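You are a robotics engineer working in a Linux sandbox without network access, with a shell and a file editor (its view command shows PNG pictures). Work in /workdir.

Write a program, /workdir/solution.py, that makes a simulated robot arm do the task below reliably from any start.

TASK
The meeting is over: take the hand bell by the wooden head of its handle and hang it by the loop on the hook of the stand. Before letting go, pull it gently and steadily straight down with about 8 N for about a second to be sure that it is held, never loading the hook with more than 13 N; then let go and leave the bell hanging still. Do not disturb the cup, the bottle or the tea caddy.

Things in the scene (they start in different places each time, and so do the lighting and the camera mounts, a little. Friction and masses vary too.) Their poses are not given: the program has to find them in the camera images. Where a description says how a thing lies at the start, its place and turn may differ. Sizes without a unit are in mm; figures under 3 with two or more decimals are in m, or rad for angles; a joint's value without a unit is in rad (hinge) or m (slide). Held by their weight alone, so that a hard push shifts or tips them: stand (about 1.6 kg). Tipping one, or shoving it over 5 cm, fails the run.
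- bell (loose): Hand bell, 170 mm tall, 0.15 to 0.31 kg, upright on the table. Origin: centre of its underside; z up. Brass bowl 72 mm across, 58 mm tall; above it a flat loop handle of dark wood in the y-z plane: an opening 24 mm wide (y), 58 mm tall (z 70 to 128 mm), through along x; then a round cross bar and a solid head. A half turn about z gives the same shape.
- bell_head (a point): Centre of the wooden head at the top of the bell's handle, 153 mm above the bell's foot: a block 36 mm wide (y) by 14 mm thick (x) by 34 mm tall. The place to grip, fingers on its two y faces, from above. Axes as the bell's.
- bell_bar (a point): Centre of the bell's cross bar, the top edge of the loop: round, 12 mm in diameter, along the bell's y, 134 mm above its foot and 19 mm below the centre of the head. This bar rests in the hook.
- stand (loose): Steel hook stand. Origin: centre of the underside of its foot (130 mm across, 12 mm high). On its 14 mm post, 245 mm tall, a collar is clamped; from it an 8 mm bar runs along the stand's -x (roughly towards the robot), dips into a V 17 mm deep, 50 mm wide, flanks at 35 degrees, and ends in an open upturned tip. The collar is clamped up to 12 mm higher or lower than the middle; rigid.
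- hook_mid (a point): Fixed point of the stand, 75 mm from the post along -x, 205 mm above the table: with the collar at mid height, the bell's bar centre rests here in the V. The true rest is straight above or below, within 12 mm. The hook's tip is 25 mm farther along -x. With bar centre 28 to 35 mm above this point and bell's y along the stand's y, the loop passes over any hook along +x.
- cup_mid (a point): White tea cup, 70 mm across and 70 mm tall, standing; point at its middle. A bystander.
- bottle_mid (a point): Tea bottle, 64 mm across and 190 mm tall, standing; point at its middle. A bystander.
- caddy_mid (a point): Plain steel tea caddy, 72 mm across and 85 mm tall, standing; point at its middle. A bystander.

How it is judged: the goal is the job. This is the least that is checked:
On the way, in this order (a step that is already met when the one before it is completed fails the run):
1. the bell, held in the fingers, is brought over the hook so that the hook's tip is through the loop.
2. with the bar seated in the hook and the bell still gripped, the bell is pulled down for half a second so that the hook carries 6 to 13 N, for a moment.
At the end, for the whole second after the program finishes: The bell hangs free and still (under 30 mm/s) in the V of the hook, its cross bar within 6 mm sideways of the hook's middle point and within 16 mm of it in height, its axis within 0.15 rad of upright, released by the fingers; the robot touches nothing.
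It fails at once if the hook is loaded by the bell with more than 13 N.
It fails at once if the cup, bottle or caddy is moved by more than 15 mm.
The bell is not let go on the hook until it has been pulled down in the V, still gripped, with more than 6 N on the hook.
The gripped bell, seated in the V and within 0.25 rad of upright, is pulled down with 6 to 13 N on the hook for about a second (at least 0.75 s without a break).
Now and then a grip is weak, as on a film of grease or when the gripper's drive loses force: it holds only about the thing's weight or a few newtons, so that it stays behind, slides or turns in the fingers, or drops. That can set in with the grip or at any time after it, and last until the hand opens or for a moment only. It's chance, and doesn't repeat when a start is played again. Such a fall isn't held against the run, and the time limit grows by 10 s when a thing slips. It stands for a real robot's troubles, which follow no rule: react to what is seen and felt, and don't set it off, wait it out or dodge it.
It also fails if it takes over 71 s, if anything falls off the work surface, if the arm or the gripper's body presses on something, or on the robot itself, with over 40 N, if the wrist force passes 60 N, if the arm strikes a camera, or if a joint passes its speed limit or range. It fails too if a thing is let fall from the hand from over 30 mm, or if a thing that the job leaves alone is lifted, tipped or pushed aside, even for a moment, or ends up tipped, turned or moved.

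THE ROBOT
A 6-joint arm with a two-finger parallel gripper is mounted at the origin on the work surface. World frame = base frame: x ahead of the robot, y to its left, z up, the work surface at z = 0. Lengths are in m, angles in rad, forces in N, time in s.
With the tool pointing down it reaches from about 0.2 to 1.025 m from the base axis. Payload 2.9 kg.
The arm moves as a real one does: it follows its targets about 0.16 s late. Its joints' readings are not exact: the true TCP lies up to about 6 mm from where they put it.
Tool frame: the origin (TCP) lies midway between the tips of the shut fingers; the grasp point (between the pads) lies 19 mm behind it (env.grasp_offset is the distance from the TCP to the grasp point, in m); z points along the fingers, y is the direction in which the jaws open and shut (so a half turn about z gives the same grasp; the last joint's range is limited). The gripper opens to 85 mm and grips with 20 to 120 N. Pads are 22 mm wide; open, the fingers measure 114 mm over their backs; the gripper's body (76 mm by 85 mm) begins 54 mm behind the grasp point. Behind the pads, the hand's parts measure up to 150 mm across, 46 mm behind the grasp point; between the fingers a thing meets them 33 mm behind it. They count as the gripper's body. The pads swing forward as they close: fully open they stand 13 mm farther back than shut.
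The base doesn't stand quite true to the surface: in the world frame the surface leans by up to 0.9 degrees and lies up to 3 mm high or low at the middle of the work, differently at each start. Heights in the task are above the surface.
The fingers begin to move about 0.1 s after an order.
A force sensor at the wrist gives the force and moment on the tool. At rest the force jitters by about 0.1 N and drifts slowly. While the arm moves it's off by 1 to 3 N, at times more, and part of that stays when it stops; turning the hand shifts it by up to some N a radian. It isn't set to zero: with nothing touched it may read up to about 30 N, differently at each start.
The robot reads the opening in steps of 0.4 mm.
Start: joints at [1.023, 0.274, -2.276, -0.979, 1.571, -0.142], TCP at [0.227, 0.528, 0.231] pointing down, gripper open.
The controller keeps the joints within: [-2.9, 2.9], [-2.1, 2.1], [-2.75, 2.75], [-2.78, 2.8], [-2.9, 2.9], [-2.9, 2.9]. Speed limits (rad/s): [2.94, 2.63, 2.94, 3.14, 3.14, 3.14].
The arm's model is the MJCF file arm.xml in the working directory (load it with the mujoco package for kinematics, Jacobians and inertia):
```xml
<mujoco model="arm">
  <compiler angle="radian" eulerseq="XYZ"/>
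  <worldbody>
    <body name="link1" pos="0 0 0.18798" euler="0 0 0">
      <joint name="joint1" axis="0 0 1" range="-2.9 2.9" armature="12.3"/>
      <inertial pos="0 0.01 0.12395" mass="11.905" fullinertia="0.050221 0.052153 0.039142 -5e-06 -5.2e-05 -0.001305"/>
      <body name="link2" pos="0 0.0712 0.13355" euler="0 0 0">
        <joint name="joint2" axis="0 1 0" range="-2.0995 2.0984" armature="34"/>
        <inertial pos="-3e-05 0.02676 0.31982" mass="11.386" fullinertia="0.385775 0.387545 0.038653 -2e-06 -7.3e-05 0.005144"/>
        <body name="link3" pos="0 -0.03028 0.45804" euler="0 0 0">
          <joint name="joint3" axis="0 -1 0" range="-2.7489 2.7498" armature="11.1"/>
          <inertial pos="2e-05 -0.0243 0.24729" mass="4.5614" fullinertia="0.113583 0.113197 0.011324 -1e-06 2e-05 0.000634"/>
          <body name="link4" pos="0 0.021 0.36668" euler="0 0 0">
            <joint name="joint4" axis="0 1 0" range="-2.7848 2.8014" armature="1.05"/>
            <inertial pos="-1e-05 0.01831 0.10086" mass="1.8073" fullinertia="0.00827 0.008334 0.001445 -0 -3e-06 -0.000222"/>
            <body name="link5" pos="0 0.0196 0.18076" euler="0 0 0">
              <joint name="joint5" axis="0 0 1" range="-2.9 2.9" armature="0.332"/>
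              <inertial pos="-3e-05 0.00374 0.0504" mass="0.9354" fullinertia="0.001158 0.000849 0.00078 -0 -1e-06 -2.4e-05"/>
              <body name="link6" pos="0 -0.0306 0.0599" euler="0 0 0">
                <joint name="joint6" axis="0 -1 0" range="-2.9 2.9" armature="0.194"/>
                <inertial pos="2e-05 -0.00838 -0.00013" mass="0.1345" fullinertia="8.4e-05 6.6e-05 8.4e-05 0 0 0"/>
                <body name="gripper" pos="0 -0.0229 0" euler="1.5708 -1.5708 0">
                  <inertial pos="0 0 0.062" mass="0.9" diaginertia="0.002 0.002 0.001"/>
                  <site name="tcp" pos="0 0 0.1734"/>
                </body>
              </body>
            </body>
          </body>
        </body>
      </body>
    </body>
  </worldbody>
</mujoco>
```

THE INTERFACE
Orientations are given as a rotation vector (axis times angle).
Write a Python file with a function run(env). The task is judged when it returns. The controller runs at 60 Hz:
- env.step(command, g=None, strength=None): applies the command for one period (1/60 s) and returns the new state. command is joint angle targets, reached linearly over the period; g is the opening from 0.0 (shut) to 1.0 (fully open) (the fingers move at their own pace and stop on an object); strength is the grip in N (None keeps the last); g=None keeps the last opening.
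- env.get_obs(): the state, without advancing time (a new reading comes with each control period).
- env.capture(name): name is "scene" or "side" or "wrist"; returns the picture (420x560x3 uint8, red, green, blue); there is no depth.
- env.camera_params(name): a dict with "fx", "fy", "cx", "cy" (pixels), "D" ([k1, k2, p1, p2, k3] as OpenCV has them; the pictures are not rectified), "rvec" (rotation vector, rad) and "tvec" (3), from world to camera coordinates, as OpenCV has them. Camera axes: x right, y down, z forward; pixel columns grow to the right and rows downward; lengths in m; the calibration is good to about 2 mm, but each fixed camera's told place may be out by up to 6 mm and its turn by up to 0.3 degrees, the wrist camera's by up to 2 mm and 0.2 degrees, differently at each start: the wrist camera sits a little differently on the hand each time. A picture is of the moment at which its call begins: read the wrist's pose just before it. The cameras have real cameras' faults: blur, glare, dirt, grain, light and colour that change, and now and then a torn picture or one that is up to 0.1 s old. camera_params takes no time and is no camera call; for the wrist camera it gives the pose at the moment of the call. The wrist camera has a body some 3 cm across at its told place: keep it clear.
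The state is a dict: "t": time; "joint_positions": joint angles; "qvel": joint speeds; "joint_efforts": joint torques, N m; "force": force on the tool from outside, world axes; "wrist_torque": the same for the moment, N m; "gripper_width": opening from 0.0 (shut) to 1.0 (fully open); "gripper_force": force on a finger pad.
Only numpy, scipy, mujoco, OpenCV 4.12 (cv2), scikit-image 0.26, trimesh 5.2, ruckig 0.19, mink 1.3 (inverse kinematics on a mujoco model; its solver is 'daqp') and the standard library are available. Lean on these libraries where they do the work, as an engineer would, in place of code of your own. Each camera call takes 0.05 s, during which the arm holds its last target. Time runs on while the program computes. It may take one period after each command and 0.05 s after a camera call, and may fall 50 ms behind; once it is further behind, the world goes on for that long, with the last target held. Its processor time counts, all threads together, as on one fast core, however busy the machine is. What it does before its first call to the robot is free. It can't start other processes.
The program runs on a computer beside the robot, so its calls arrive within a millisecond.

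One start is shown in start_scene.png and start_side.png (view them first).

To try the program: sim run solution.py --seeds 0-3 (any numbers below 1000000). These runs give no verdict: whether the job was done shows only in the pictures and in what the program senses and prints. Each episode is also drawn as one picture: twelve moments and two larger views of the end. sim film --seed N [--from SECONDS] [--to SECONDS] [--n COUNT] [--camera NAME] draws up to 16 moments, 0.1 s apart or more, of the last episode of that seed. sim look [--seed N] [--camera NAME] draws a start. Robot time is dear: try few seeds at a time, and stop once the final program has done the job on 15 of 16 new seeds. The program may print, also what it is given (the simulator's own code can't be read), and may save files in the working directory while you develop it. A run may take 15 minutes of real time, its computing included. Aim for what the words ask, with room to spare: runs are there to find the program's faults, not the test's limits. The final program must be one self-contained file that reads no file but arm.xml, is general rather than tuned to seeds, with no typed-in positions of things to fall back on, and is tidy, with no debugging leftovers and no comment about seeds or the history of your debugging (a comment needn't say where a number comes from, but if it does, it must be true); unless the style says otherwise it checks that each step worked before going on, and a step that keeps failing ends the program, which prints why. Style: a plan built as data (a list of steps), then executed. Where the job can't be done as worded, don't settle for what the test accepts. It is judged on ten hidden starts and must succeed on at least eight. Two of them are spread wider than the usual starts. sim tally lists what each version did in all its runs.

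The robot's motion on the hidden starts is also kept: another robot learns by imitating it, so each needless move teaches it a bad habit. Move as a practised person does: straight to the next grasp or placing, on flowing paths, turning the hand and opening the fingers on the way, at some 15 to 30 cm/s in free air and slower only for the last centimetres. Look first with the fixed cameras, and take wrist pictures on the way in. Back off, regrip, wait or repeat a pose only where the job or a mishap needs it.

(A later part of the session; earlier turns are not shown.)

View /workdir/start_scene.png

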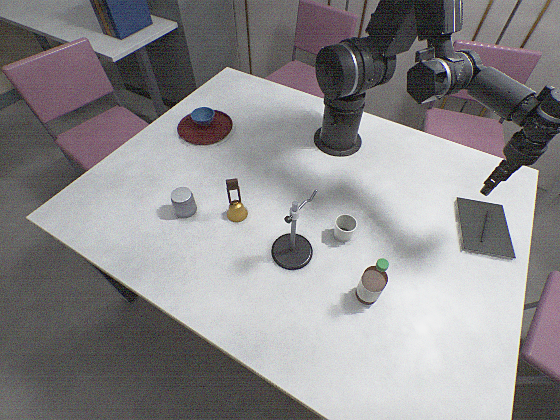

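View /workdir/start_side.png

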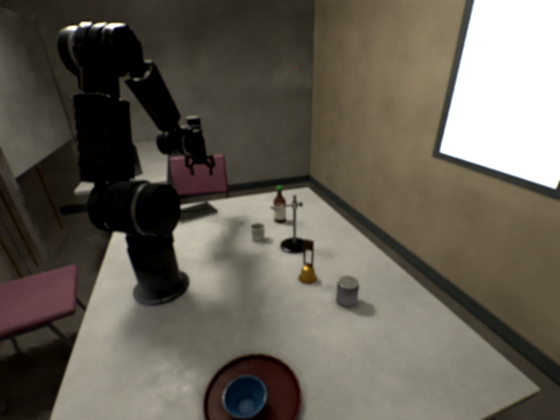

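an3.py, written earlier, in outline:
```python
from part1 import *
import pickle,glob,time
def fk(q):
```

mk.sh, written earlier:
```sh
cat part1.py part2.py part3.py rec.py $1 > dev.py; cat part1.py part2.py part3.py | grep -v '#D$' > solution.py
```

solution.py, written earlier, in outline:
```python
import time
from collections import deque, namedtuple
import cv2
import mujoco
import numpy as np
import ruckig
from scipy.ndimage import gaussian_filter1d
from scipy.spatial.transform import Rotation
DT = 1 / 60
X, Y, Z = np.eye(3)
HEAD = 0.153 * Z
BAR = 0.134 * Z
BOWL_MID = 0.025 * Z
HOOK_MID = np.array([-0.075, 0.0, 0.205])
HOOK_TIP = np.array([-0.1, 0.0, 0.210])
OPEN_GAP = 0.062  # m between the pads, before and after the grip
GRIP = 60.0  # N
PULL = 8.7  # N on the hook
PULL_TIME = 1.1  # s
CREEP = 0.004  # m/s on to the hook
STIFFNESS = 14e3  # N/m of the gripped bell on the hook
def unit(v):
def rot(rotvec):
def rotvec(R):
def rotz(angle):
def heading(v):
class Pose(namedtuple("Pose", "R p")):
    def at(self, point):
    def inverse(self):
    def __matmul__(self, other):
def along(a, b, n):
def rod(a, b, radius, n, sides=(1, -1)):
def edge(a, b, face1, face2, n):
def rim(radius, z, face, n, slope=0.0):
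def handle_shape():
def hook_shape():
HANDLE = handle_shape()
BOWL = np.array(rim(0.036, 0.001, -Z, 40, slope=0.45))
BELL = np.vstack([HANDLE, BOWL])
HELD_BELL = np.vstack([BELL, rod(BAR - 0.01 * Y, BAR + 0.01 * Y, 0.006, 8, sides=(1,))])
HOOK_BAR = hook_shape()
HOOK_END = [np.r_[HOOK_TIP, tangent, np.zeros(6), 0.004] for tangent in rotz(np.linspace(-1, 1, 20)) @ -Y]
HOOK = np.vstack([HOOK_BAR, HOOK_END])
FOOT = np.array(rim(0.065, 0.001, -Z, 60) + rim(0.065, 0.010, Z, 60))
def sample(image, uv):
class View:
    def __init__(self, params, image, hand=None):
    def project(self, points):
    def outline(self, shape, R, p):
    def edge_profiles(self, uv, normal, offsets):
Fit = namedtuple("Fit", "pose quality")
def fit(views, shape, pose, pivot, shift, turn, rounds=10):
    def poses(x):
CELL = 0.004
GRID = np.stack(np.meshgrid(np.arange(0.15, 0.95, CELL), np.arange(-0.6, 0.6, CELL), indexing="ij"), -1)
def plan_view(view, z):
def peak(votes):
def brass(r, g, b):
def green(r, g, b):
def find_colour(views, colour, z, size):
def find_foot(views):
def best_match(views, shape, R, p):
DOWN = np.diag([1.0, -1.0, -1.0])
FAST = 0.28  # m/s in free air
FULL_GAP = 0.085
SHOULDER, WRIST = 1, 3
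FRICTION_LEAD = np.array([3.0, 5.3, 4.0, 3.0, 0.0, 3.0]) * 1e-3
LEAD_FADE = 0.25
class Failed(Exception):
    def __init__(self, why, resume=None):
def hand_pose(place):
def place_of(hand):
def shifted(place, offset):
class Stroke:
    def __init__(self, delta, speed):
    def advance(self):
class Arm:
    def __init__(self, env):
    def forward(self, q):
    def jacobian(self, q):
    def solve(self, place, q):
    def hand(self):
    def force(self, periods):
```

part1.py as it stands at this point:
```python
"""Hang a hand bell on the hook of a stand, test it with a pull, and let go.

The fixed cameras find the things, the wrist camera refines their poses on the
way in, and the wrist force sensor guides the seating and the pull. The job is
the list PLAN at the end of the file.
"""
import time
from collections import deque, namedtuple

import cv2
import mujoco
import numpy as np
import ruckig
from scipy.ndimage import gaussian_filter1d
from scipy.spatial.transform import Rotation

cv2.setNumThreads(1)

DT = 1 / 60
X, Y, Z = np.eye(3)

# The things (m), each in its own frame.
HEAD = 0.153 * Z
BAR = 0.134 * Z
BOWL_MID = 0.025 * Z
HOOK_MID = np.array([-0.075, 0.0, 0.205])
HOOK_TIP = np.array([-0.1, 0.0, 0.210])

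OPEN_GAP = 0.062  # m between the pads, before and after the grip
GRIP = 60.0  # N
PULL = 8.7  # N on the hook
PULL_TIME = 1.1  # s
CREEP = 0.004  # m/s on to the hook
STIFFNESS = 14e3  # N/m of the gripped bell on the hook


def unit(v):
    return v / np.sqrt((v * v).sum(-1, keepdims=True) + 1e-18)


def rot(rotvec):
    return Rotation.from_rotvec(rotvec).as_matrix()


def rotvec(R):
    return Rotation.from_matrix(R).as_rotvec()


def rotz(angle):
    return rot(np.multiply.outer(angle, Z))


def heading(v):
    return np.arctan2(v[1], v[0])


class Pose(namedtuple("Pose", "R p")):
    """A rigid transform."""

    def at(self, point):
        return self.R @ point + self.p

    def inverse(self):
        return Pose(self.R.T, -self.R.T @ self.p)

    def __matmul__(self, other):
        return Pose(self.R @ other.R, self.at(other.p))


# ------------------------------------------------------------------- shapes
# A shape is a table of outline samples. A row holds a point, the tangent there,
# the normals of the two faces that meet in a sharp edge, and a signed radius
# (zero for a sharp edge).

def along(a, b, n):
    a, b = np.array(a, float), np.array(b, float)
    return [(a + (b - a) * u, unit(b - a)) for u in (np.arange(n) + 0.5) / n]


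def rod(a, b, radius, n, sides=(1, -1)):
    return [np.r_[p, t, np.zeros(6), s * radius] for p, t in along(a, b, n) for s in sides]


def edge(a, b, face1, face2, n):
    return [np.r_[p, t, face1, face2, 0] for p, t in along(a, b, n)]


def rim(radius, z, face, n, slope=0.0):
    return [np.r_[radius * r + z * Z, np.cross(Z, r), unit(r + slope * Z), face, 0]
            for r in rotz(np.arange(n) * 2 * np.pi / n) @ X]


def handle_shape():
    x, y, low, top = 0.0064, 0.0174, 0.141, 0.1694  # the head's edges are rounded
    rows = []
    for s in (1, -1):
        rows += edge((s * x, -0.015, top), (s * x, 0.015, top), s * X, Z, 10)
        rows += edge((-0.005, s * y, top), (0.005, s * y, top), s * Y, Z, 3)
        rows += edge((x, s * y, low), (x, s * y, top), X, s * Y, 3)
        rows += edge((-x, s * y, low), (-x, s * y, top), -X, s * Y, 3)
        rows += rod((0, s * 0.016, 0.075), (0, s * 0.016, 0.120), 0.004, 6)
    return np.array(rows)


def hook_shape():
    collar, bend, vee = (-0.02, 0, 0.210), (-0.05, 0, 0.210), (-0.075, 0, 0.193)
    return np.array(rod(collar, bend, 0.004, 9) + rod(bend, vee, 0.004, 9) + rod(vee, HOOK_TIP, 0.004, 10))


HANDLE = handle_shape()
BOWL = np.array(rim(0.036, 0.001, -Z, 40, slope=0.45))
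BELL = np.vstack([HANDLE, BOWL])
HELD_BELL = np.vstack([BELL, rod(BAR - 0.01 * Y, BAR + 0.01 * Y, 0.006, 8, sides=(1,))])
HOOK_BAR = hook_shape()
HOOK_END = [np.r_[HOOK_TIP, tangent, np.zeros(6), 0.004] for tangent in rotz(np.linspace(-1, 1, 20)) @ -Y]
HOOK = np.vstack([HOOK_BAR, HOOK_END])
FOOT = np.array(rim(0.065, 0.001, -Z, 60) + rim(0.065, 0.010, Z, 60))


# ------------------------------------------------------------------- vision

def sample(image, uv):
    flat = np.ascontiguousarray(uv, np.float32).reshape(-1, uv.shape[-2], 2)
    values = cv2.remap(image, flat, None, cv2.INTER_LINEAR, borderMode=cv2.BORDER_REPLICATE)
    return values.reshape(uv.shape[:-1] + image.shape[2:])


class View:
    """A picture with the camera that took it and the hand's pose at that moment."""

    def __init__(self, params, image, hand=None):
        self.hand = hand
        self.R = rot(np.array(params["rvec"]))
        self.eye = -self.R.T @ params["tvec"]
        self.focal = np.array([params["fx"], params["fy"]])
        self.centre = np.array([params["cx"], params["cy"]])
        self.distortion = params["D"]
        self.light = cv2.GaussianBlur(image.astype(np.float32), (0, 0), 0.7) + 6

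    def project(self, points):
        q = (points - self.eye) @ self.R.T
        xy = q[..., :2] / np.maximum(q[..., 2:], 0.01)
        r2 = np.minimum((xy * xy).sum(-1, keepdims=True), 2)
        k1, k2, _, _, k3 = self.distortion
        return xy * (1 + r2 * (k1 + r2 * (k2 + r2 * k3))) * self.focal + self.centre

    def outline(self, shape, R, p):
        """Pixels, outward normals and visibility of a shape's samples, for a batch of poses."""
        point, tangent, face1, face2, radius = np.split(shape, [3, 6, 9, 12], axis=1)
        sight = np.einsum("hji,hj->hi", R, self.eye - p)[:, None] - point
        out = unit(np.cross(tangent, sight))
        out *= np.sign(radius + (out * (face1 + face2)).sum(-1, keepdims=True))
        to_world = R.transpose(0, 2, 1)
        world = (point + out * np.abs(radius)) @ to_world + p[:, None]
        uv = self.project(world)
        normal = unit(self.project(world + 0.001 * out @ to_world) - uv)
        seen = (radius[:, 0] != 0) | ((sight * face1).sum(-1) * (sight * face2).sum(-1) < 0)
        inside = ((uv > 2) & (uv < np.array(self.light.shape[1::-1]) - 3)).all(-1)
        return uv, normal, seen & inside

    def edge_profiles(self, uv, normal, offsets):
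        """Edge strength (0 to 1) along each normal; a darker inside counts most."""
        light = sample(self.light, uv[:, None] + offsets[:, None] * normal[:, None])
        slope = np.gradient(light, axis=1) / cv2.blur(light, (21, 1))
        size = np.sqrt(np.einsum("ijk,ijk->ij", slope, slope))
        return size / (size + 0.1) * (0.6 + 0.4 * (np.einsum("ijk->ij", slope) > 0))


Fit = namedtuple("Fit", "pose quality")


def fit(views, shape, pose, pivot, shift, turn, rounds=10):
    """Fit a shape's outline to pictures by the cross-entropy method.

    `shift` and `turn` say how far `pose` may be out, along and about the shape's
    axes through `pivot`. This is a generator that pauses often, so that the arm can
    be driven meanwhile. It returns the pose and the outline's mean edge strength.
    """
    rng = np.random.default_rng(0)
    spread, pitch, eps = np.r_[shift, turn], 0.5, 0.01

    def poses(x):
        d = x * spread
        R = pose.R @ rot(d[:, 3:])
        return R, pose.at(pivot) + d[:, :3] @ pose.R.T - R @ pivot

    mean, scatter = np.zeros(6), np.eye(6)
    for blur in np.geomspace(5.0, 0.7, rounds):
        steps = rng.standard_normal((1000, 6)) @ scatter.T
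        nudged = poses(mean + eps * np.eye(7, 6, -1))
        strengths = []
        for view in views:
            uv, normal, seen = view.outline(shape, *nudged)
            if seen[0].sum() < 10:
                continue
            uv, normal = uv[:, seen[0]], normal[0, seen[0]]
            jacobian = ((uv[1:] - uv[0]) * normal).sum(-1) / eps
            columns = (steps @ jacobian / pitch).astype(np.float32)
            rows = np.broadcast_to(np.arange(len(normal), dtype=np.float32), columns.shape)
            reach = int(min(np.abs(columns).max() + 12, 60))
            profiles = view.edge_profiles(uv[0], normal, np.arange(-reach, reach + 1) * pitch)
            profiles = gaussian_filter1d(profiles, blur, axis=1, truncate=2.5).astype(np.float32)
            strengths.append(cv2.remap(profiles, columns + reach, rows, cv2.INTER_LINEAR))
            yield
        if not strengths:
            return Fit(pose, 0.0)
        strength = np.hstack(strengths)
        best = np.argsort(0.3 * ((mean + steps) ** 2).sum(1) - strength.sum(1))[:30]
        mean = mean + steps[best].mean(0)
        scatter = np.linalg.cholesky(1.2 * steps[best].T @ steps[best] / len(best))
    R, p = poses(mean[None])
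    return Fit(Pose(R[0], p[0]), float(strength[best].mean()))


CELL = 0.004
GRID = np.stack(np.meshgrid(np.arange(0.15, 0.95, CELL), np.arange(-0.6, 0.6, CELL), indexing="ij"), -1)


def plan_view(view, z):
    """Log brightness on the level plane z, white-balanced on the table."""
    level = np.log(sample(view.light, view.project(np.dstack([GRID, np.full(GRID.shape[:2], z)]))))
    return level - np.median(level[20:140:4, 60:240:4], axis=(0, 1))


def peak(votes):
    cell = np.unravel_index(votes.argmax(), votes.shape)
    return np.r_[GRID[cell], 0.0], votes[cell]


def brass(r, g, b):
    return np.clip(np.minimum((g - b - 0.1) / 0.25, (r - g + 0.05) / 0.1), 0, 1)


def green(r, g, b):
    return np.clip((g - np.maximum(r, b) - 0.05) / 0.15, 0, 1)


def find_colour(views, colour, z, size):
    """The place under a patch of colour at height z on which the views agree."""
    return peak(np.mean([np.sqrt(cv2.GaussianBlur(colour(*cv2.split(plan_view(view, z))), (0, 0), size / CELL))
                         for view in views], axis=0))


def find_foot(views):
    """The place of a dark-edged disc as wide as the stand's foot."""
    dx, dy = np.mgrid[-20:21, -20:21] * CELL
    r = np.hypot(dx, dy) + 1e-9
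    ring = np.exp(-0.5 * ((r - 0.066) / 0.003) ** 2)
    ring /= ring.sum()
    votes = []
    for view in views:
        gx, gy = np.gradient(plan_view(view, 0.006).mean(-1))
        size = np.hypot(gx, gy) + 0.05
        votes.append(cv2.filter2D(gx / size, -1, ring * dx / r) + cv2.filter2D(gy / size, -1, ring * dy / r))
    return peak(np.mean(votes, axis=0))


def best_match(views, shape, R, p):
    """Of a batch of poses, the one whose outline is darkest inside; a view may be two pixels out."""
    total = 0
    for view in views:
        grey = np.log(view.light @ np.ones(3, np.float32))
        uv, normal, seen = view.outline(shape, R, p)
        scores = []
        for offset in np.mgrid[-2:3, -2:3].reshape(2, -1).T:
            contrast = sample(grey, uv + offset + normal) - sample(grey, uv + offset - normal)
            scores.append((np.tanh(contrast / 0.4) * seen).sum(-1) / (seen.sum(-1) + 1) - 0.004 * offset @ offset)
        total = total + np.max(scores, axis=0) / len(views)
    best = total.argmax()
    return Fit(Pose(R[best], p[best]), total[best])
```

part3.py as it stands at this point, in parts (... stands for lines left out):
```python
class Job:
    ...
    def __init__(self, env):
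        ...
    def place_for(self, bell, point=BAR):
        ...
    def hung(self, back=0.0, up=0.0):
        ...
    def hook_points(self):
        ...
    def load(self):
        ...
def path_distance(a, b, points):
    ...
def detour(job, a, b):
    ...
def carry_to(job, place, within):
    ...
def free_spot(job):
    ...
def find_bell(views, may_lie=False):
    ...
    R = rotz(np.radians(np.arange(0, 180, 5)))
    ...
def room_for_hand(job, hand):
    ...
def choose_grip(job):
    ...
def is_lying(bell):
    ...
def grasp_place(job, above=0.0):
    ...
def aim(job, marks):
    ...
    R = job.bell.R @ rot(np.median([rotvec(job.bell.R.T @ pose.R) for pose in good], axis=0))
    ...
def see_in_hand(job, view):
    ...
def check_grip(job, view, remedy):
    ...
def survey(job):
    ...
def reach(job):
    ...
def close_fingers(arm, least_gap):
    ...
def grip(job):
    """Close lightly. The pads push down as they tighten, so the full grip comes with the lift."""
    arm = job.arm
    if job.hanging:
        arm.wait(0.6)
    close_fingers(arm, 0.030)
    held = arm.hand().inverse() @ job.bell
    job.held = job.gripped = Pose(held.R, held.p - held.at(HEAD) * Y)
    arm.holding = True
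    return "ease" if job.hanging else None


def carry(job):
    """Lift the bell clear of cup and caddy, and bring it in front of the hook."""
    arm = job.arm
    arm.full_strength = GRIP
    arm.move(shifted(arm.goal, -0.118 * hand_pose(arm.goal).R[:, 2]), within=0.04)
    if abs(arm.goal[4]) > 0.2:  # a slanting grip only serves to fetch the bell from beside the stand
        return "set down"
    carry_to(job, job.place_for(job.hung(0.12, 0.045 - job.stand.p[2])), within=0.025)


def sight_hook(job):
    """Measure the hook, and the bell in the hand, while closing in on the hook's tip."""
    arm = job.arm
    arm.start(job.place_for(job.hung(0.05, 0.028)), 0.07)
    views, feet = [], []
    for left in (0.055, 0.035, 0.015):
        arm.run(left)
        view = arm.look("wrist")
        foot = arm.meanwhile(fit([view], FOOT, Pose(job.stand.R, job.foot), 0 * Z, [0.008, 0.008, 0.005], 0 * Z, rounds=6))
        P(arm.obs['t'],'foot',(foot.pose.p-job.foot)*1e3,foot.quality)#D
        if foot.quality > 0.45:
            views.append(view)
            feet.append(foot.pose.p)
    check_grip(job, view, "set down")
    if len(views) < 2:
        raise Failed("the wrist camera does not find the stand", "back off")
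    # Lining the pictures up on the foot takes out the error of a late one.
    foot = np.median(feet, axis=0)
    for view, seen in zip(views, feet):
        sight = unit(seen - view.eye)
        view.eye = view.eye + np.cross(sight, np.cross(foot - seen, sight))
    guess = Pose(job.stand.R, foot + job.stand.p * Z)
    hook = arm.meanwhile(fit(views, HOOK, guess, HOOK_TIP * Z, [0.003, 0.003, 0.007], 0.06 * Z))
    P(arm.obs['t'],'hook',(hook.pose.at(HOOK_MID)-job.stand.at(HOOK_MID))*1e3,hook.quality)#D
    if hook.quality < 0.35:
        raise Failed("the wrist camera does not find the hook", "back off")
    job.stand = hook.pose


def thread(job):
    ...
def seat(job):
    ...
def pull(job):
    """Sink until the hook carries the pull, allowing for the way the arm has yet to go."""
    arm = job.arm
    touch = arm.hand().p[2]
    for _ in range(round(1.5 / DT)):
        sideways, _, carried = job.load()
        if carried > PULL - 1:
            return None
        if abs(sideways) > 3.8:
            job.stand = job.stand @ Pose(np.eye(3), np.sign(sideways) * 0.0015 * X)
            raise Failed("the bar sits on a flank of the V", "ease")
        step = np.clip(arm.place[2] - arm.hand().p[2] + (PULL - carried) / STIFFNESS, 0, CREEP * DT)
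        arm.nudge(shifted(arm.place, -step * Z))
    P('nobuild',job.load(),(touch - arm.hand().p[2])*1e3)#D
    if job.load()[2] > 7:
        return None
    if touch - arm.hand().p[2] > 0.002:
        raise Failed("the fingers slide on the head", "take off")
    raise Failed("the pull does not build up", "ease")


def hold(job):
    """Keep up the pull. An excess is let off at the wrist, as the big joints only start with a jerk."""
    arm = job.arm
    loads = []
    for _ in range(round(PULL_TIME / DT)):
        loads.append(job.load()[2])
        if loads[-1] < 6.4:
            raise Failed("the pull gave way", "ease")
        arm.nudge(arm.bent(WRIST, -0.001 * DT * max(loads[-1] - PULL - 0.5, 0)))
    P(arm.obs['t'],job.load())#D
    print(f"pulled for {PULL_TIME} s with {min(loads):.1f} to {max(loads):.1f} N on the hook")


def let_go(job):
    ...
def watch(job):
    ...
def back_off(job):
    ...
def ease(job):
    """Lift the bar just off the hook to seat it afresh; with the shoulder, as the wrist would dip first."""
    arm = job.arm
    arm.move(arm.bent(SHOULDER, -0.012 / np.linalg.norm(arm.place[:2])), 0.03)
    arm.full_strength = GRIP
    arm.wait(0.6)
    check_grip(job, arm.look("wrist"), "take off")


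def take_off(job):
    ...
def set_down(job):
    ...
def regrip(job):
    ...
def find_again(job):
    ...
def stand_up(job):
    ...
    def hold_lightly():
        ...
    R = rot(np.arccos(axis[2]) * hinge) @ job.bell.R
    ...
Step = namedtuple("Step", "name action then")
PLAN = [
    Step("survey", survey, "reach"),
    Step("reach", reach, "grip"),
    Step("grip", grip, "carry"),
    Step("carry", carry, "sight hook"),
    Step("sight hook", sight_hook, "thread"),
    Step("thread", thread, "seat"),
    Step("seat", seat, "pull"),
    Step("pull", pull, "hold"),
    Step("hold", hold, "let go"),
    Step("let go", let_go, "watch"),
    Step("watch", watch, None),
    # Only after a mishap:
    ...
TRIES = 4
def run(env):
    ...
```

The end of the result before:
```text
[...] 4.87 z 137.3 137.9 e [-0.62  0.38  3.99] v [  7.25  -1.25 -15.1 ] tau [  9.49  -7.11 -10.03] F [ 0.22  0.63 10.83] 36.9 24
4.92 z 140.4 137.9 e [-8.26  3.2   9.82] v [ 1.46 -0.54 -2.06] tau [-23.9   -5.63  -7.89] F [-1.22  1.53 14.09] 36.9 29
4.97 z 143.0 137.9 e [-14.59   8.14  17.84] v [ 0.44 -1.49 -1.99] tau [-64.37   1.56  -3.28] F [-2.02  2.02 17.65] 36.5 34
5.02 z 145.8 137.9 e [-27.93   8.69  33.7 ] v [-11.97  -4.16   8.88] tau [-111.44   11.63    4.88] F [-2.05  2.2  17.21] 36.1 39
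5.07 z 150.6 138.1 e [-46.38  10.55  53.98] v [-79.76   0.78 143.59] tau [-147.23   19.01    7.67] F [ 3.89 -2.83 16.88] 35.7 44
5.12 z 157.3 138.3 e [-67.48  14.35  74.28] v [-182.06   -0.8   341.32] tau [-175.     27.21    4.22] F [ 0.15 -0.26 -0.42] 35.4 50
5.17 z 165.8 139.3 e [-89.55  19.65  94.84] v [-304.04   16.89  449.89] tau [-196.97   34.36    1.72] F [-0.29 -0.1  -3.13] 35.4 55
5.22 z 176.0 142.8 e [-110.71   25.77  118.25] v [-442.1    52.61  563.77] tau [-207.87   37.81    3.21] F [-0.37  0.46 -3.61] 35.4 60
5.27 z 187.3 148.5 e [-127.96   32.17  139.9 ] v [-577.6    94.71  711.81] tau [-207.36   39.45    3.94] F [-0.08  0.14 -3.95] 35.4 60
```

```bash
cd /workdir; cat > an8.py <<'E'
from an3 import *
import solution as S
np.set_printoptions(precision=2)
for fn in sorted(glob.glob('data/r_*')):
    L,P=pickle.load(open(fn,'rb'));mk=lambda p:View(p[1],p[2],fk(p[3]['joint_positions']))
    class A:
        it=iter(P)
        def look(s,n): return mk(next(s.it))
    class J: arm=A()
    S.survey(J)
    I=[i for i,p in enumerate(P) if p[0]=='wrist' and p[3]['gripper_force']>30 and -.22<J.stand.inverse().at(fk(p[3]['joint_positions']).p)[0]<-.12][-3:]
    if len(I)<3: continue
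    o=[o for _,o in L if o['gripper_force']>50][-10];H=fk(o['joint_positions'])
    v=mk(P[I[-1]]);held=v.hand.inverse()@finish(fit([v],HELD_BELL,v.hand@Pose(S.DOWN,.137*Z),HEAD,[.002,.0015,.008],[.015,.07,.05],12)).pose
    truth=H.at(held.at(BAR));print(fn,'coarse',(J.stand.at(HOOK_MID)-truth)[2]*1e3)
    for thr in(0,.001):
      for rounds in (10,16):
        V=[mk(P[i]) for i in I];F=[finish(fit([v],FOOT,Pose(J.stand.R,J.foot),0*Z,[.008,.008,.005],0*Z,6)).pose.p for v in V];foot=np.median(F,0)
        for v,p in zip(V,F):
            s=unit(p-v.eye);d=np.cross(s,np.cross(foot-p,s))
            if np.linalg.norm(d)>thr:v.eye=v.eye+d
        out=[]
        for dz in(-.006,0,.006):
            r=finish(fit(V,HOOK,Pose(J.stand.R,foot+J.stand.p*Z+dz*Z),HOOK_TIP*Z,[.003,.003,.007],.06*Z,rounds));out+=[J.stand.R.T@(r.pose.at(HOOK_MID)-truth)*1e3,round(r.quality,3)]
        print(thr,rounds,*out)
    for v,i in zip(V,I):draw(v,P[i][2],HOOK,r.pose)
T=[t[:,130:250] for t in T]
cv2.imwrite('v.png',cv2.resize(np.hstack(T[:12]),None,fx=1.3,fy=1.3))
E
python an8.py
```

View /workdir/v.png

```text
Traceback (most recent call last):
  File "/workdir/an8.py", line 14, in <module>
    v=mk(P[I[-1]]);held=v.hand.inverse()@finish(fit([v],HELD_BELL,v.hand@Pose(S.DOWN,.137*Z),HEAD,[.002,.0015,.008],[.015,.07,.05],12)).pose
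                                         ^^^^^^
NameError: name 'finish' is not defined
```

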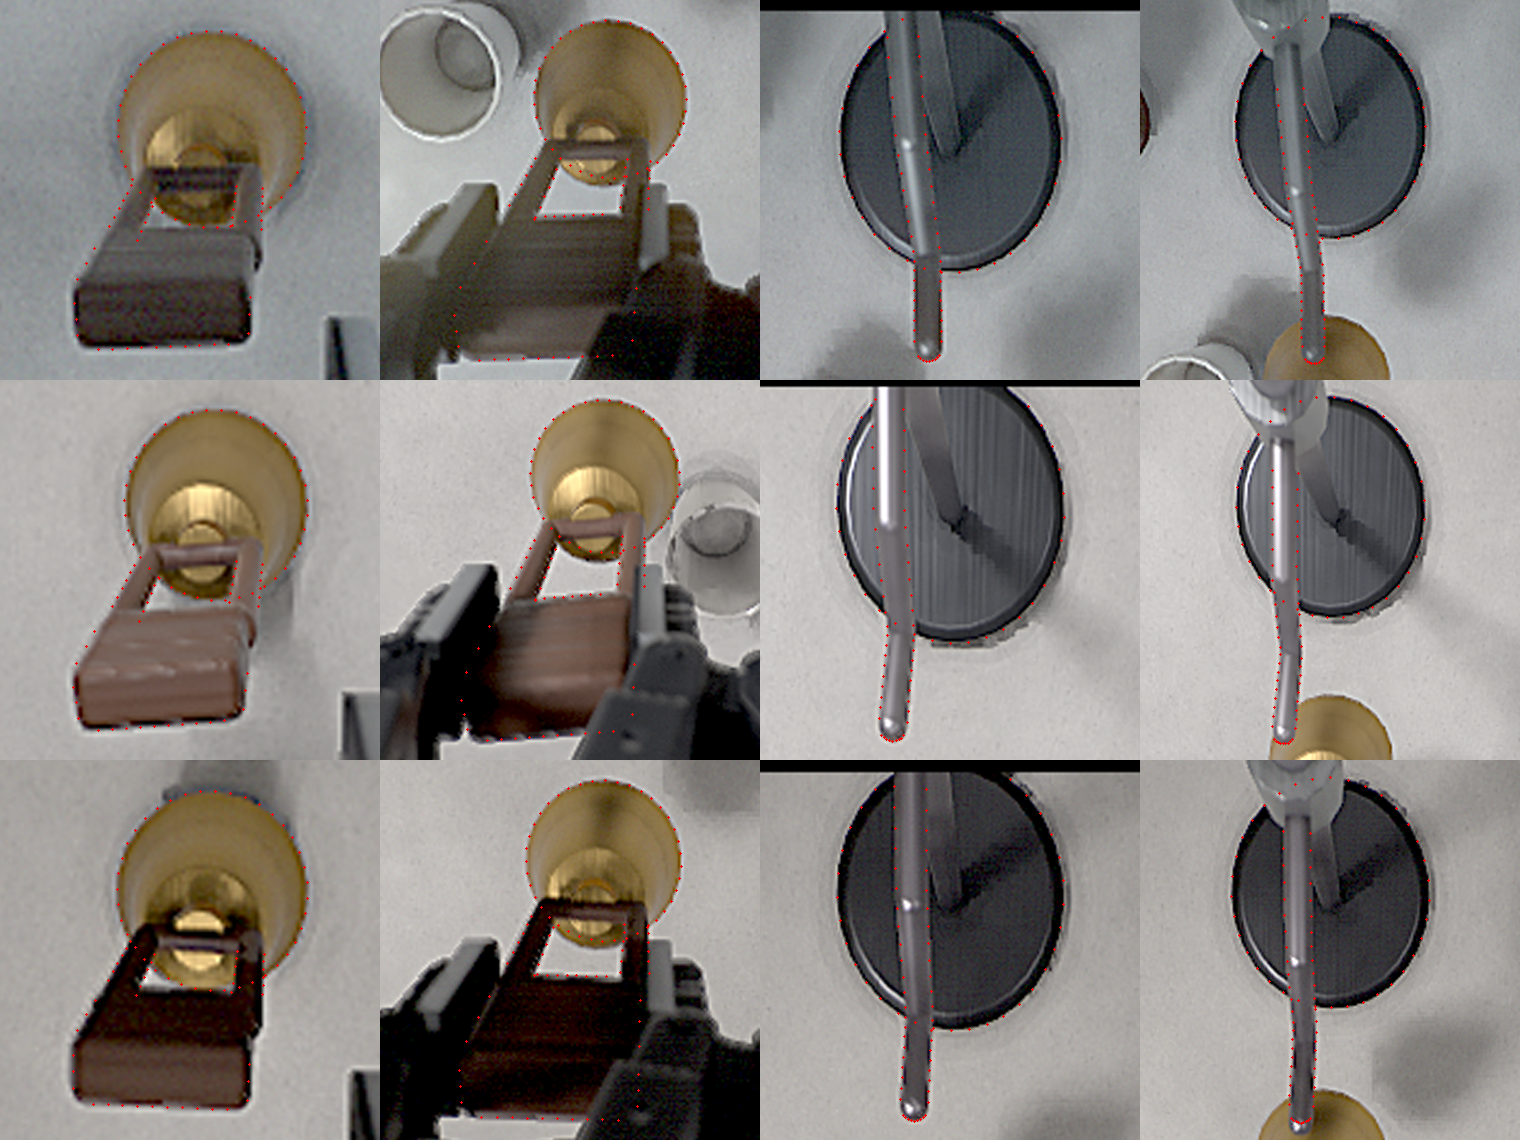

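```bash
cd /workdir; sed -i 's/^T=\[\]/T=[]\ndef finish(w):\n    try:\n        while 1: next(w)\n    except StopIteration as e: return e.value/' an3.py; python an8.py
```

View /workdir/v.png

```text
data/r_08551.pkl coarse -3.920991692715897
0 10 [-0.33  0.51 -2.36] 0.547 [-0.29  0.42 -1.84] 0.546 [-0.19  0.15  0.12] 0.541
0 16 [-0.28  0.42 -2.28] 0.546 [-0.31 -0.38 -2.12] 0.529 [-0.2   0.25 -0.94] 0.542
0.001 10 [-0.19  0.09 -0.33] 0.54 [-0.15 -0.16  1.05] 0.539 [-0.06 -0.61  2.42] 0.536
0.001 16 [-0.11 -0.05  0.55] 0.541 [-0.12 -0.21  1.32] 0.542 [-0.04 -0.26  1.58] 0.539
data/r_68339.pkl coarse -0.2560764352420031
0 10 [-0.18  0.38  2.99] 0.507 [-0.18  0.35  3.51] 0.507 [-0.2   0.29  3.81] 0.507
0 16 [-0.13  0.37  3.05] 0.506 [-0.13  0.33  3.59] 0.506 [-0.13  0.29  3.76] 0.507
0.001 10 [-0.32  0.16  4.  ] 0.51 [-0.32  0.1   4.53] 0.511 [-0.37  0.05  5.02] 0.511
0.001 16 [-0.28  0.15  4.  ] 0.509 [-0.27  0.12  4.43] 0.51 [-0.26  0.08  4.73] 0.51
data/r_77265.pkl coarse -3.445023307434819
0 10 [-0.01  0.03 -0.99] 0.52 [-0.01 -0.06 -0.54] 0.52 [-0.05 -0.04 -0.17] 0.52
0 16 [  2.53   1.12 -22.57] 0.471 [ 4.1  -0.11  0.58] 0.482 [ 4.09 -0.28  2.04] 0.483
0.001 10 [ 0.07 -0.23  1.1 ] 0.522 [ 0.06 -0.33  2.04] 0.525 [ 0.02 -0.37  2.75] 0.526
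0.001 16 [  2.59   0.62 -19.41] 0.471 [ 0.1  -0.32  1.71] 0.523 [ 0.06 -0.33  2.39] 0.526
data/r_86313.pkl coarse -0.41435815336116066
0 10 [-0.26  0.32 -1.07] 0.503 [-0.28  0.29 -1.09] 0.503 [-0.28  0.23 -0.22] 0.505
0 16 [-0.23  0.31 -1.35] 0.503 [-0.22  0.27 -0.93] 0.503 [-0.2   0.26 -0.48] 0.503
0.001 10 [-0.26  0.09  0.86] 0.505 [-0.23  0.03  1.46] 0.506 [-0.24  0.02  1.82] 0.507
0.001 16 [-0.2   0.08  0.79] 0.504 [-0.21  0.06  1.17] 0.507 [-0.17  0.03  1.71] 0.507
```

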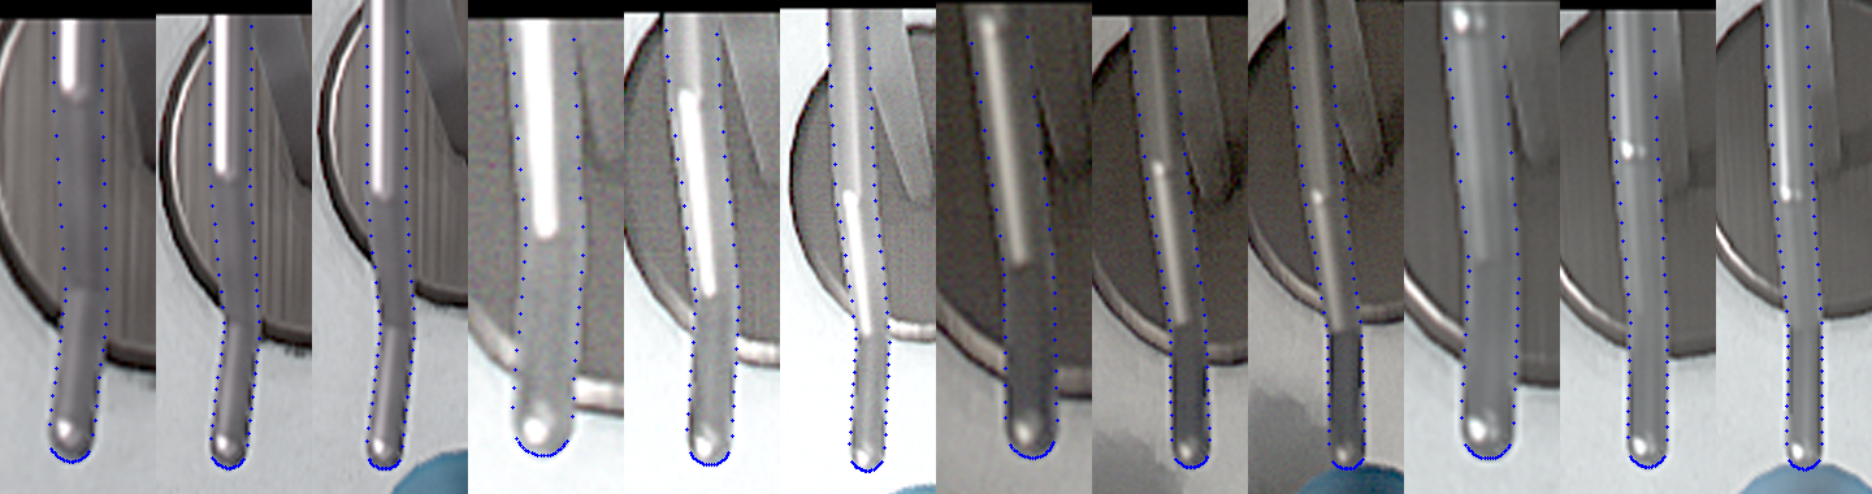

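```bash
cd /workdir; python - <<'E'
s=open('part1.py').read()
s=s.replace("shift, turn, rounds=10):","shift, turn, rounds=10, first_blur=5.0):").replace("geomspace(5.0,","geomspace(first_blur,")
s=s.replace('''STIFFNESS = 14e3  # N/m of the gripped bell on the hook
''','''STIFFNESS = 14e3  # N/m of the gripped bell on the hook
SERVO_GIVE = 0.00025  # m by which the arm stays above its target under the pull
''')
s=s.replace('''CELL = 0.004''','''def fit_hook(views, guess):
    """Fit from three starts along the hook, as the highlight on its tip can pass for its end."""
    fits = []
    for along_hook in (-0.003, 0.0, 0.003):
        start = Pose(guess.R, guess.at(along_hook * X))
        fits.append((yield from fit(views, HOOK, start, HOOK_TIP * Z, [0.0012, 0.003, 0.006], 0.06 * Z,
                                    rounds=8, first_blur=3.0)))
    return max(fits, key=lambda found: found.quality)


CELL = 0.004''')
open('part1.py','w').write(s)
s=open('part3.py').read()
s=s.replace('''    guess = Pose(job.stand.R, foot + job.stand.p * Z)
    hook = arm.meanwhile(fit(views, HOOK, guess, HOOK_TIP * Z, [0.003, 0.003, 0.007], 0.06 * Z))
''','''    hook = arm.meanwhile(fit_hook(views, Pose(job.stand.R, foot + job.stand.p * Z)))
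''')
s=s.replace('''        step = np.clip(arm.place[2] - arm.hand().p[2] + (PULL - carried) / STIFFNESS, 0, CREEP * DT)
        arm.nudge(shifted(arm.place, -step * Z))
''','''        wanted = arm.hand().p[2] - (PULL - carried) / STIFFNESS - SERVO_GIVE
        arm.nudge(shifted(arm.place, np.clip(wanted - arm.place[2], -CREEP * DT, 0) * Z))
''')
s=s.replace('''        arm.nudge(arm.bent(WRIST''','''        arm.nudge(arm.bent(WRIST''')
s=s.replace('''    if job.hanging:
        arm.wait(0.6)
''','''    arm.wait(0.7 if job.hanging else 0.05)
''')
s=s.replace('''    arm.full_strength = GRIP
    arm.move(shifted(arm.goal, -0.118 * hand_pose(arm.goal).R[:, 2]), within=0.04)
''','''    arm.move(shifted(arm.goal, -0.118 * hand_pose(arm.goal).R[:, 2]), within=0.116)
    arm.full_strength = GRIP
    arm.run(within=0.04)
''')
open('part3.py','w').write(s)
s=open('an8.py').read()
s=s[:s.index("    for thr in")]+'''    rng=np.random.default_rng(0)
    V=[mk(P[i]) for i in I];F=[finish(fit([v],FOOT,Pose(J.stand.R,J.foot),0*Z,[.008,.008,.005],0*Z,6)).pose.p for v in V];foot=np.median(F,0)
    for v,p in zip(V,F):
        s=unit(p-v.eye);v.eye=v.eye+np.cross(s,np.cross(foot-p,s))
    out=[]
    for k in range(15):
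        r=finish(fit_hook(V,Pose(J.stand.R@rotz(rng.normal()*.04),foot+J.stand.p*Z+rng.normal(size=3)*[.0015,.0015,.004])));out+=[np.r_[J.stand.R.T@(r.pose.at(HOOK_MID)-truth)*1e3,r.quality]]
    print(' hook',np.min(out,0),np.max(out,0))
    v=mk(P[I[-1]]);out=[]
    for dz,pt in((.008,0),(-.008,0),(.016,0),(-.016,0),(-.025,0),(0,.12),(0,-.2),(.008,.1)):
        r=finish(fit([v],HELD_BELL,v.hand@Pose(rot(pt*Y),dz*Z)@held,HEAD,[.002,.0015,.008],[.015,.07,.05],12));out.append('%.1f/%.2f'%(np.linalg.norm((v.hand.inverse()@r.pose).at(BAR)-held.at(BAR))*1e3,r.quality))
    print(' held',*out)
    v=mk(P[3]);B=finish(fit([v],BELL,J.bell,HEAD,[.007,.007,.005],[.02,.02,.18])).pose;out=[]
    for k in range(8):
        r=finish(fit([v],BELL,Pose(B.R@rotz(.3*(-1)**k),B.p+rotz(k*.785)@X*.016),HEAD,[.007,.007,.005],[.02,.02,.18]));out.append('%.1f/%.2f/%.2f'%(np.linalg.norm(r.pose.at(HEAD)-B.at(HEAD))*1e3,rotvec(B.R.T@r.pose.R)[2],r.quality))
    print(' bell',*out)
'''
open('an8.py','w').write(s)
E
sh mk.sh; python an8.py
```

```text
data/r_08551.pkl coarse -3.920991692715897
 hook [-0.23  0.16 -2.67  0.54] [-0.14  0.54 -0.49  0.55]
 held 0.3/0.64 0.5/0.64 0.7/0.63 1.0/0.64 1.5/0.64 1.4/0.63 1.8/0.64 2.0/0.63
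 bell 0.5/0.02/0.65 1.1/-0.01/0.65 1.5/0.02/0.65 2.6/-0.01/0.65 2.7/0.02/0.65 2.7/-0.02/0.65 1.7/0.02/0.65 1.2/-0.02/0.65
data/r_68339.pkl coarse -0.2560764352420031
 hook [-0.28  0.23  3.01  0.51] [-0.2   0.36  4.12  0.51]
 held 0.5/0.59 0.8/0.60 1.0/0.59 1.3/0.60 2.1/0.59 1.2/0.59 10.7/0.43 2.2/0.58
 bell 2.0/0.01/0.59 3.0/-0.02/0.59 2.8/0.01/0.59 2.4/-0.02/0.59 1.7/0.01/0.59 1.7/-0.02/0.59 1.4/0.00/0.59 2.0/-0.03/0.59
data/r_77265.pkl coarse -3.445023307434819
 hook [-0.14 -0.18 -1.31  0.52] [0.02 0.02 0.85 0.52]
 held 1.0/0.62 1.6/0.62 0.6/0.62 2.1/0.62 21.2/0.45 0.3/0.62 3.4/0.62 0.7/0.62
 bell 0.3/0.02/0.59 1.5/-0.04/0.59 0.9/0.02/0.60 0.3/-0.04/0.59 2.1/0.02/0.60 1.7/-0.04/0.58 1.9/0.02/0.60 0.5/-0.04/0.59
data/r_86313.pkl coarse -0.41435815336116066
 hook [-0.34  0.14 -0.94  0.5 ] [-0.25  0.3   0.72  0.51]
 held 0.4/0.53 0.5/0.53 0.8/0.53 0.8/0.53 1.1/0.53 1.3/0.52 1.6/0.53 2.0/0.52
 bell 0.4/0.01/0.52 0.4/-0.02/0.52 0.1/0.01/0.52 1.2/-0.02/0.52 1.5/0.01/0.52 1.9/-0.02/0.53 0.9/0.01/0.52 0.5/-0.02/0.52
```

```bash
cd /workdir; sim run dev.py --seeds 4-11 > log.txt; grep -v -E ' (foot|bell) \[|drawn|survey|find \[' log.txt; grep -E ' (foot|bell) \[' log.txt | awk '{print $2,$NF}' | sort | awk '{a[$1]=a[$1]" "$2}END{for(k in a)print k,a[k]}'
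```

```text
seed 4: ran (13.92 s)
  peaks (forces smoothed over 0.04 s; joint_speed as a share of its limit): {'wrist_N': 6.69, 'joint_speed': 0.28}
  printed:
    3.1 grip 38.02 19.58 [-0.74 -0.52  5.23]
    6.0 held [-0.57  0.11  1.11] [-0.63 -0.01  2.29] 0.65 35.36 60.18
    6.12 hook [10.71  5.01  6.86] 0.53
    9.58 contact 2.3 [ 0.03 -0.03 -0.46]
    10.98 [-3.73  0.07  7.63]
    pulled for 1.1 s with 7.6 to 7.9 N on the hook
    12.62 still [0.84 0.29] [-0.39  0.11 -2.21] [-0.01 -0.   -0.01] 0.67
    the bell hangs still on the hook
    tag 46324
seed 5: ran (13.93 s)
  peaks (forces smoothed over 0.04 s; joint_speed as a share of its limit): {'wrist_N': 12.23, 'joint_speed': 0.57}
  printed:
    3.65 grip 36.5 19.5 [ 0.19 -1.46  6.83]
    6.22 held [-0.33  0.92  2.32] [-0.43 -0.18  4.13] 0.69 34.98 59.72
    6.35 hook [ 2.33 -2.71 -2.17] 0.58
    9.67 contact 2.15 [ 0.15 -0.24  0.17]
    11.0 [-3.54 -0.37  8.03]
    pulled for 1.1 s with 7.8 to 8.7 N on the hook
    12.63 still [0.76 0.31] [-0.28 -0.08 -1.77] [ 0.01 -0.   -0.02] 0.67
    the bell hangs still on the hook
    tag 31720
seed 6: ran (20.0 s)
  peaks (forces smoothed over 0.04 s; joint_speed as a share of its limit): {'wrist_N': 16.87, 'joint_speed': 0.34}
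  printed:
    4.83 grip 35.36 23.79 [ 0.52  1.43 10.15]
    7.75 held [-0.34  1.09  2.46] [-0.77  0.02  3.88] 0.61 34.98 59.87
    7.87 hook [2.68 2.69 5.91] 0.54
    10.82 contact 1.78 [ 0.05 -0.14  1.62]
    nobuild [-3.39 -0.16  7.  ] 0.49
    12.3 s, pull: the pull does not build up
    13.55 held [-0.52  1.02  2.84] [-0.77  0.02  3.88] 0.57 34.98 59.93
    15.63 contact 1.85 [-0.   -0.03  1.31]
    17.07 [-3.37 -0.17  7.27]
    pulled for 1.1 s with 7.2 to 7.7 N on the hook
    18.7 still [0.06 0.2 ] [-0.85  0.26 -1.08] [-0.   -0.01  0.  ] 0.54
    the bell hangs still on the hook
    tag 06840
seed 7: ran (15.13 s)
  peaks (forces smoothed over 0.04 s; joint_speed as a share of its limit): {'wrist_N': 15.71, 'joint_speed': 0.6}
  printed:
    4.52 grip 35.74 21.15 [-2.97  1.28 15.6 ]
    7.6 held [1.77 0.07 2.34] [0.85 0.16 4.2 ] 0.62 34.98 60.58
    7.72 hook [ 6.3  -3.82  7.  ] 0.52
    10.8 contact 1.92 [ 0.13 -0.32  1.09]
    12.2 [-3.16 -0.64  7.25]
    pulled for 1.1 s with 7.3 to 7.9 N on the hook
    13.83 still [1.05 0.27] [-0.42 -0.07 -0.9 ] [ 0.01 -0.01 -0.01] 0.58
    the bell hangs still on the hook
    tag 90626
seed 8: ran (26.33 s)
  peaks (forces smoothed over 0.04 s; joint_speed as a share of its limit): {'wrist_N': 15.88, 'joint_speed': 0.4}
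  printed:
    3.57 grip 35.36 25.29 [-0.87 -2.31 13.34]
    5.8 held [ 0.01 -0.29  2.18] [-0.65  0.03  4.19] 0.67 34.98 60.82
    5.92 hook [-5.99  6.67 -0.14] 0.54
    7.5 contact 0.42 [ 0.15 -0.04  7.59]
    nobuild [0.17 0.17 0.66] 5.87
    9.0 s, pull: the fingers slide on the head
    9.43 held [ 0.01 -0.26  2.42] [-0.65  0.03  4.19] 0.6 34.98 60.83
    10.27 held [ 0.06 -0.25  2.22] [-0.65  0.03  4.19] 0.63 34.98 60.82
    11.28 held [ 0.19 -0.24  1.88] [-0.65  0.03  4.19] 0.67 34.98 60.82
    15.37 grip 35.36 22.42 [-1.01  0.94 11.53]
    17.63 held [-1.08 -0.18  3.38] [-0.88 -0.02  2.75] 0.67 34.98 59.92
    17.73 hook [-0.03 -0.03  0.11] 0.51
    20.8 contact 1.9 [ 0.07 -0.05  1.19]
    nobuild [ 2.54 -0.15  7.52] 0.95
    23.4 [ 2.68 -0.11  7.18]
    pulled for 1.1 s with 7.2 to 7.5 N on the hook
    25.03 still [0.06 0.26] [ 0.09 -0.04 -1.69] [-0.   -0.01 -0.02] 0.67
    the bell hangs still on the hook
    tag 92784
seed 9: ran (15.82 s)
  peaks (forces smoothed over 0.04 s; joint_speed as a share of its limit): {'wrist_N': 7.11, 'joint_speed': 0.44}
  printed:
    5.15 grip 35.36 23.03 [ 0.3   0.05 -0.53]
    7.9 held [-0.06  1.18  2.2 ] [0.12 0.13 2.68] 0.62 34.98 62.66
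    8.02 hook [ 4.22 -2.81  3.3 ] 0.53
    11.43 contact 2.25 [ 0.15  0.22 -0.22]
    12.88 [-0.59  0.58  8.13]
    pulled for 1.1 s with 7.7 to 8.2 N on the hook
    14.52 still [0.1  0.16] [ 0.45 -0.24 -0.92] [-0.01 -0.   -0.  ] 0.57
    the bell hangs still on the hook
    tag 29157
seed 10: ran (14.28 s)
  peaks (forces smoothed over 0.04 s; joint_speed as a share of its limit): {'wrist_N': 17.12, 'joint_speed': 0.39}
  printed:
    3.65 grip 36.12 19.46 [-0.83  0.37  9.89]
    6.88 held [-0.15 -0.83  4.13] [-0.03 -0.02  4.32] 0.65 34.98 61.01
    7.0 hook [4.07 0.93 5.64] 0.51
    10.0 contact 1.83 [0.19 0.39 1.64]
    11.35 [-4.57  0.01  7.87]
    pulled for 1.1 s with 7.8 to 8.4 N on the hook
    12.98 still [0.08 0.12] [-0.31  0.87  0.25] [-0.01  0.    0.02] 0.67
    the bell hangs still on the hook
    tag 01559
seed 11: ran (14.12 s)
  peaks (forces smoothed over 0.04 s; joint_speed as a share of its limit): {'wrist_N': 16.55, 'joint_speed': 0.35}
  printed:
    3.37 grip 35.36 26.44 [-0.59 -1.08 11.6 ]
    6.02 held [-0.84  0.77  3.81] [-0.75  0.05  3.99] 0.64 34.98 61.23
    6.13 hook [2.26 6.16 1.29] 0.52
    8.97 contact 1.67 [ 0.07 -0.01  2.11]
    11.18 [ 1.51 -0.11  7.61]
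    pulled for 1.1 s with 7.6 to 8.0 N on the hook
    12.82 still [0.09 0.27] [ 0.04 -0.17 -0.26] [-0.   -0.01 -0.01] 0.63
    the bell hangs still on the hook
    tag 98543
8 run
bell  0.45 0.51 0.52 0.52 0.53 0.54 0.56 0.56 0.56 0.59 0.59 0.61 0.61 0.62 0.63 0.65 0.65 0.65 0.66 0.67 0.67 0.69 0.69 0.71 0.72 0.72
foot  0.7 0.7 0.7 0.71 0.72 0.72 0.72 0.72 0.73 0.73 0.73 0.74 0.74 0.74 0.75 0.76 0.76 0.76 0.76 0.77 0.77 0.77 0.77 0.78 0.78 0.8 0.8
```

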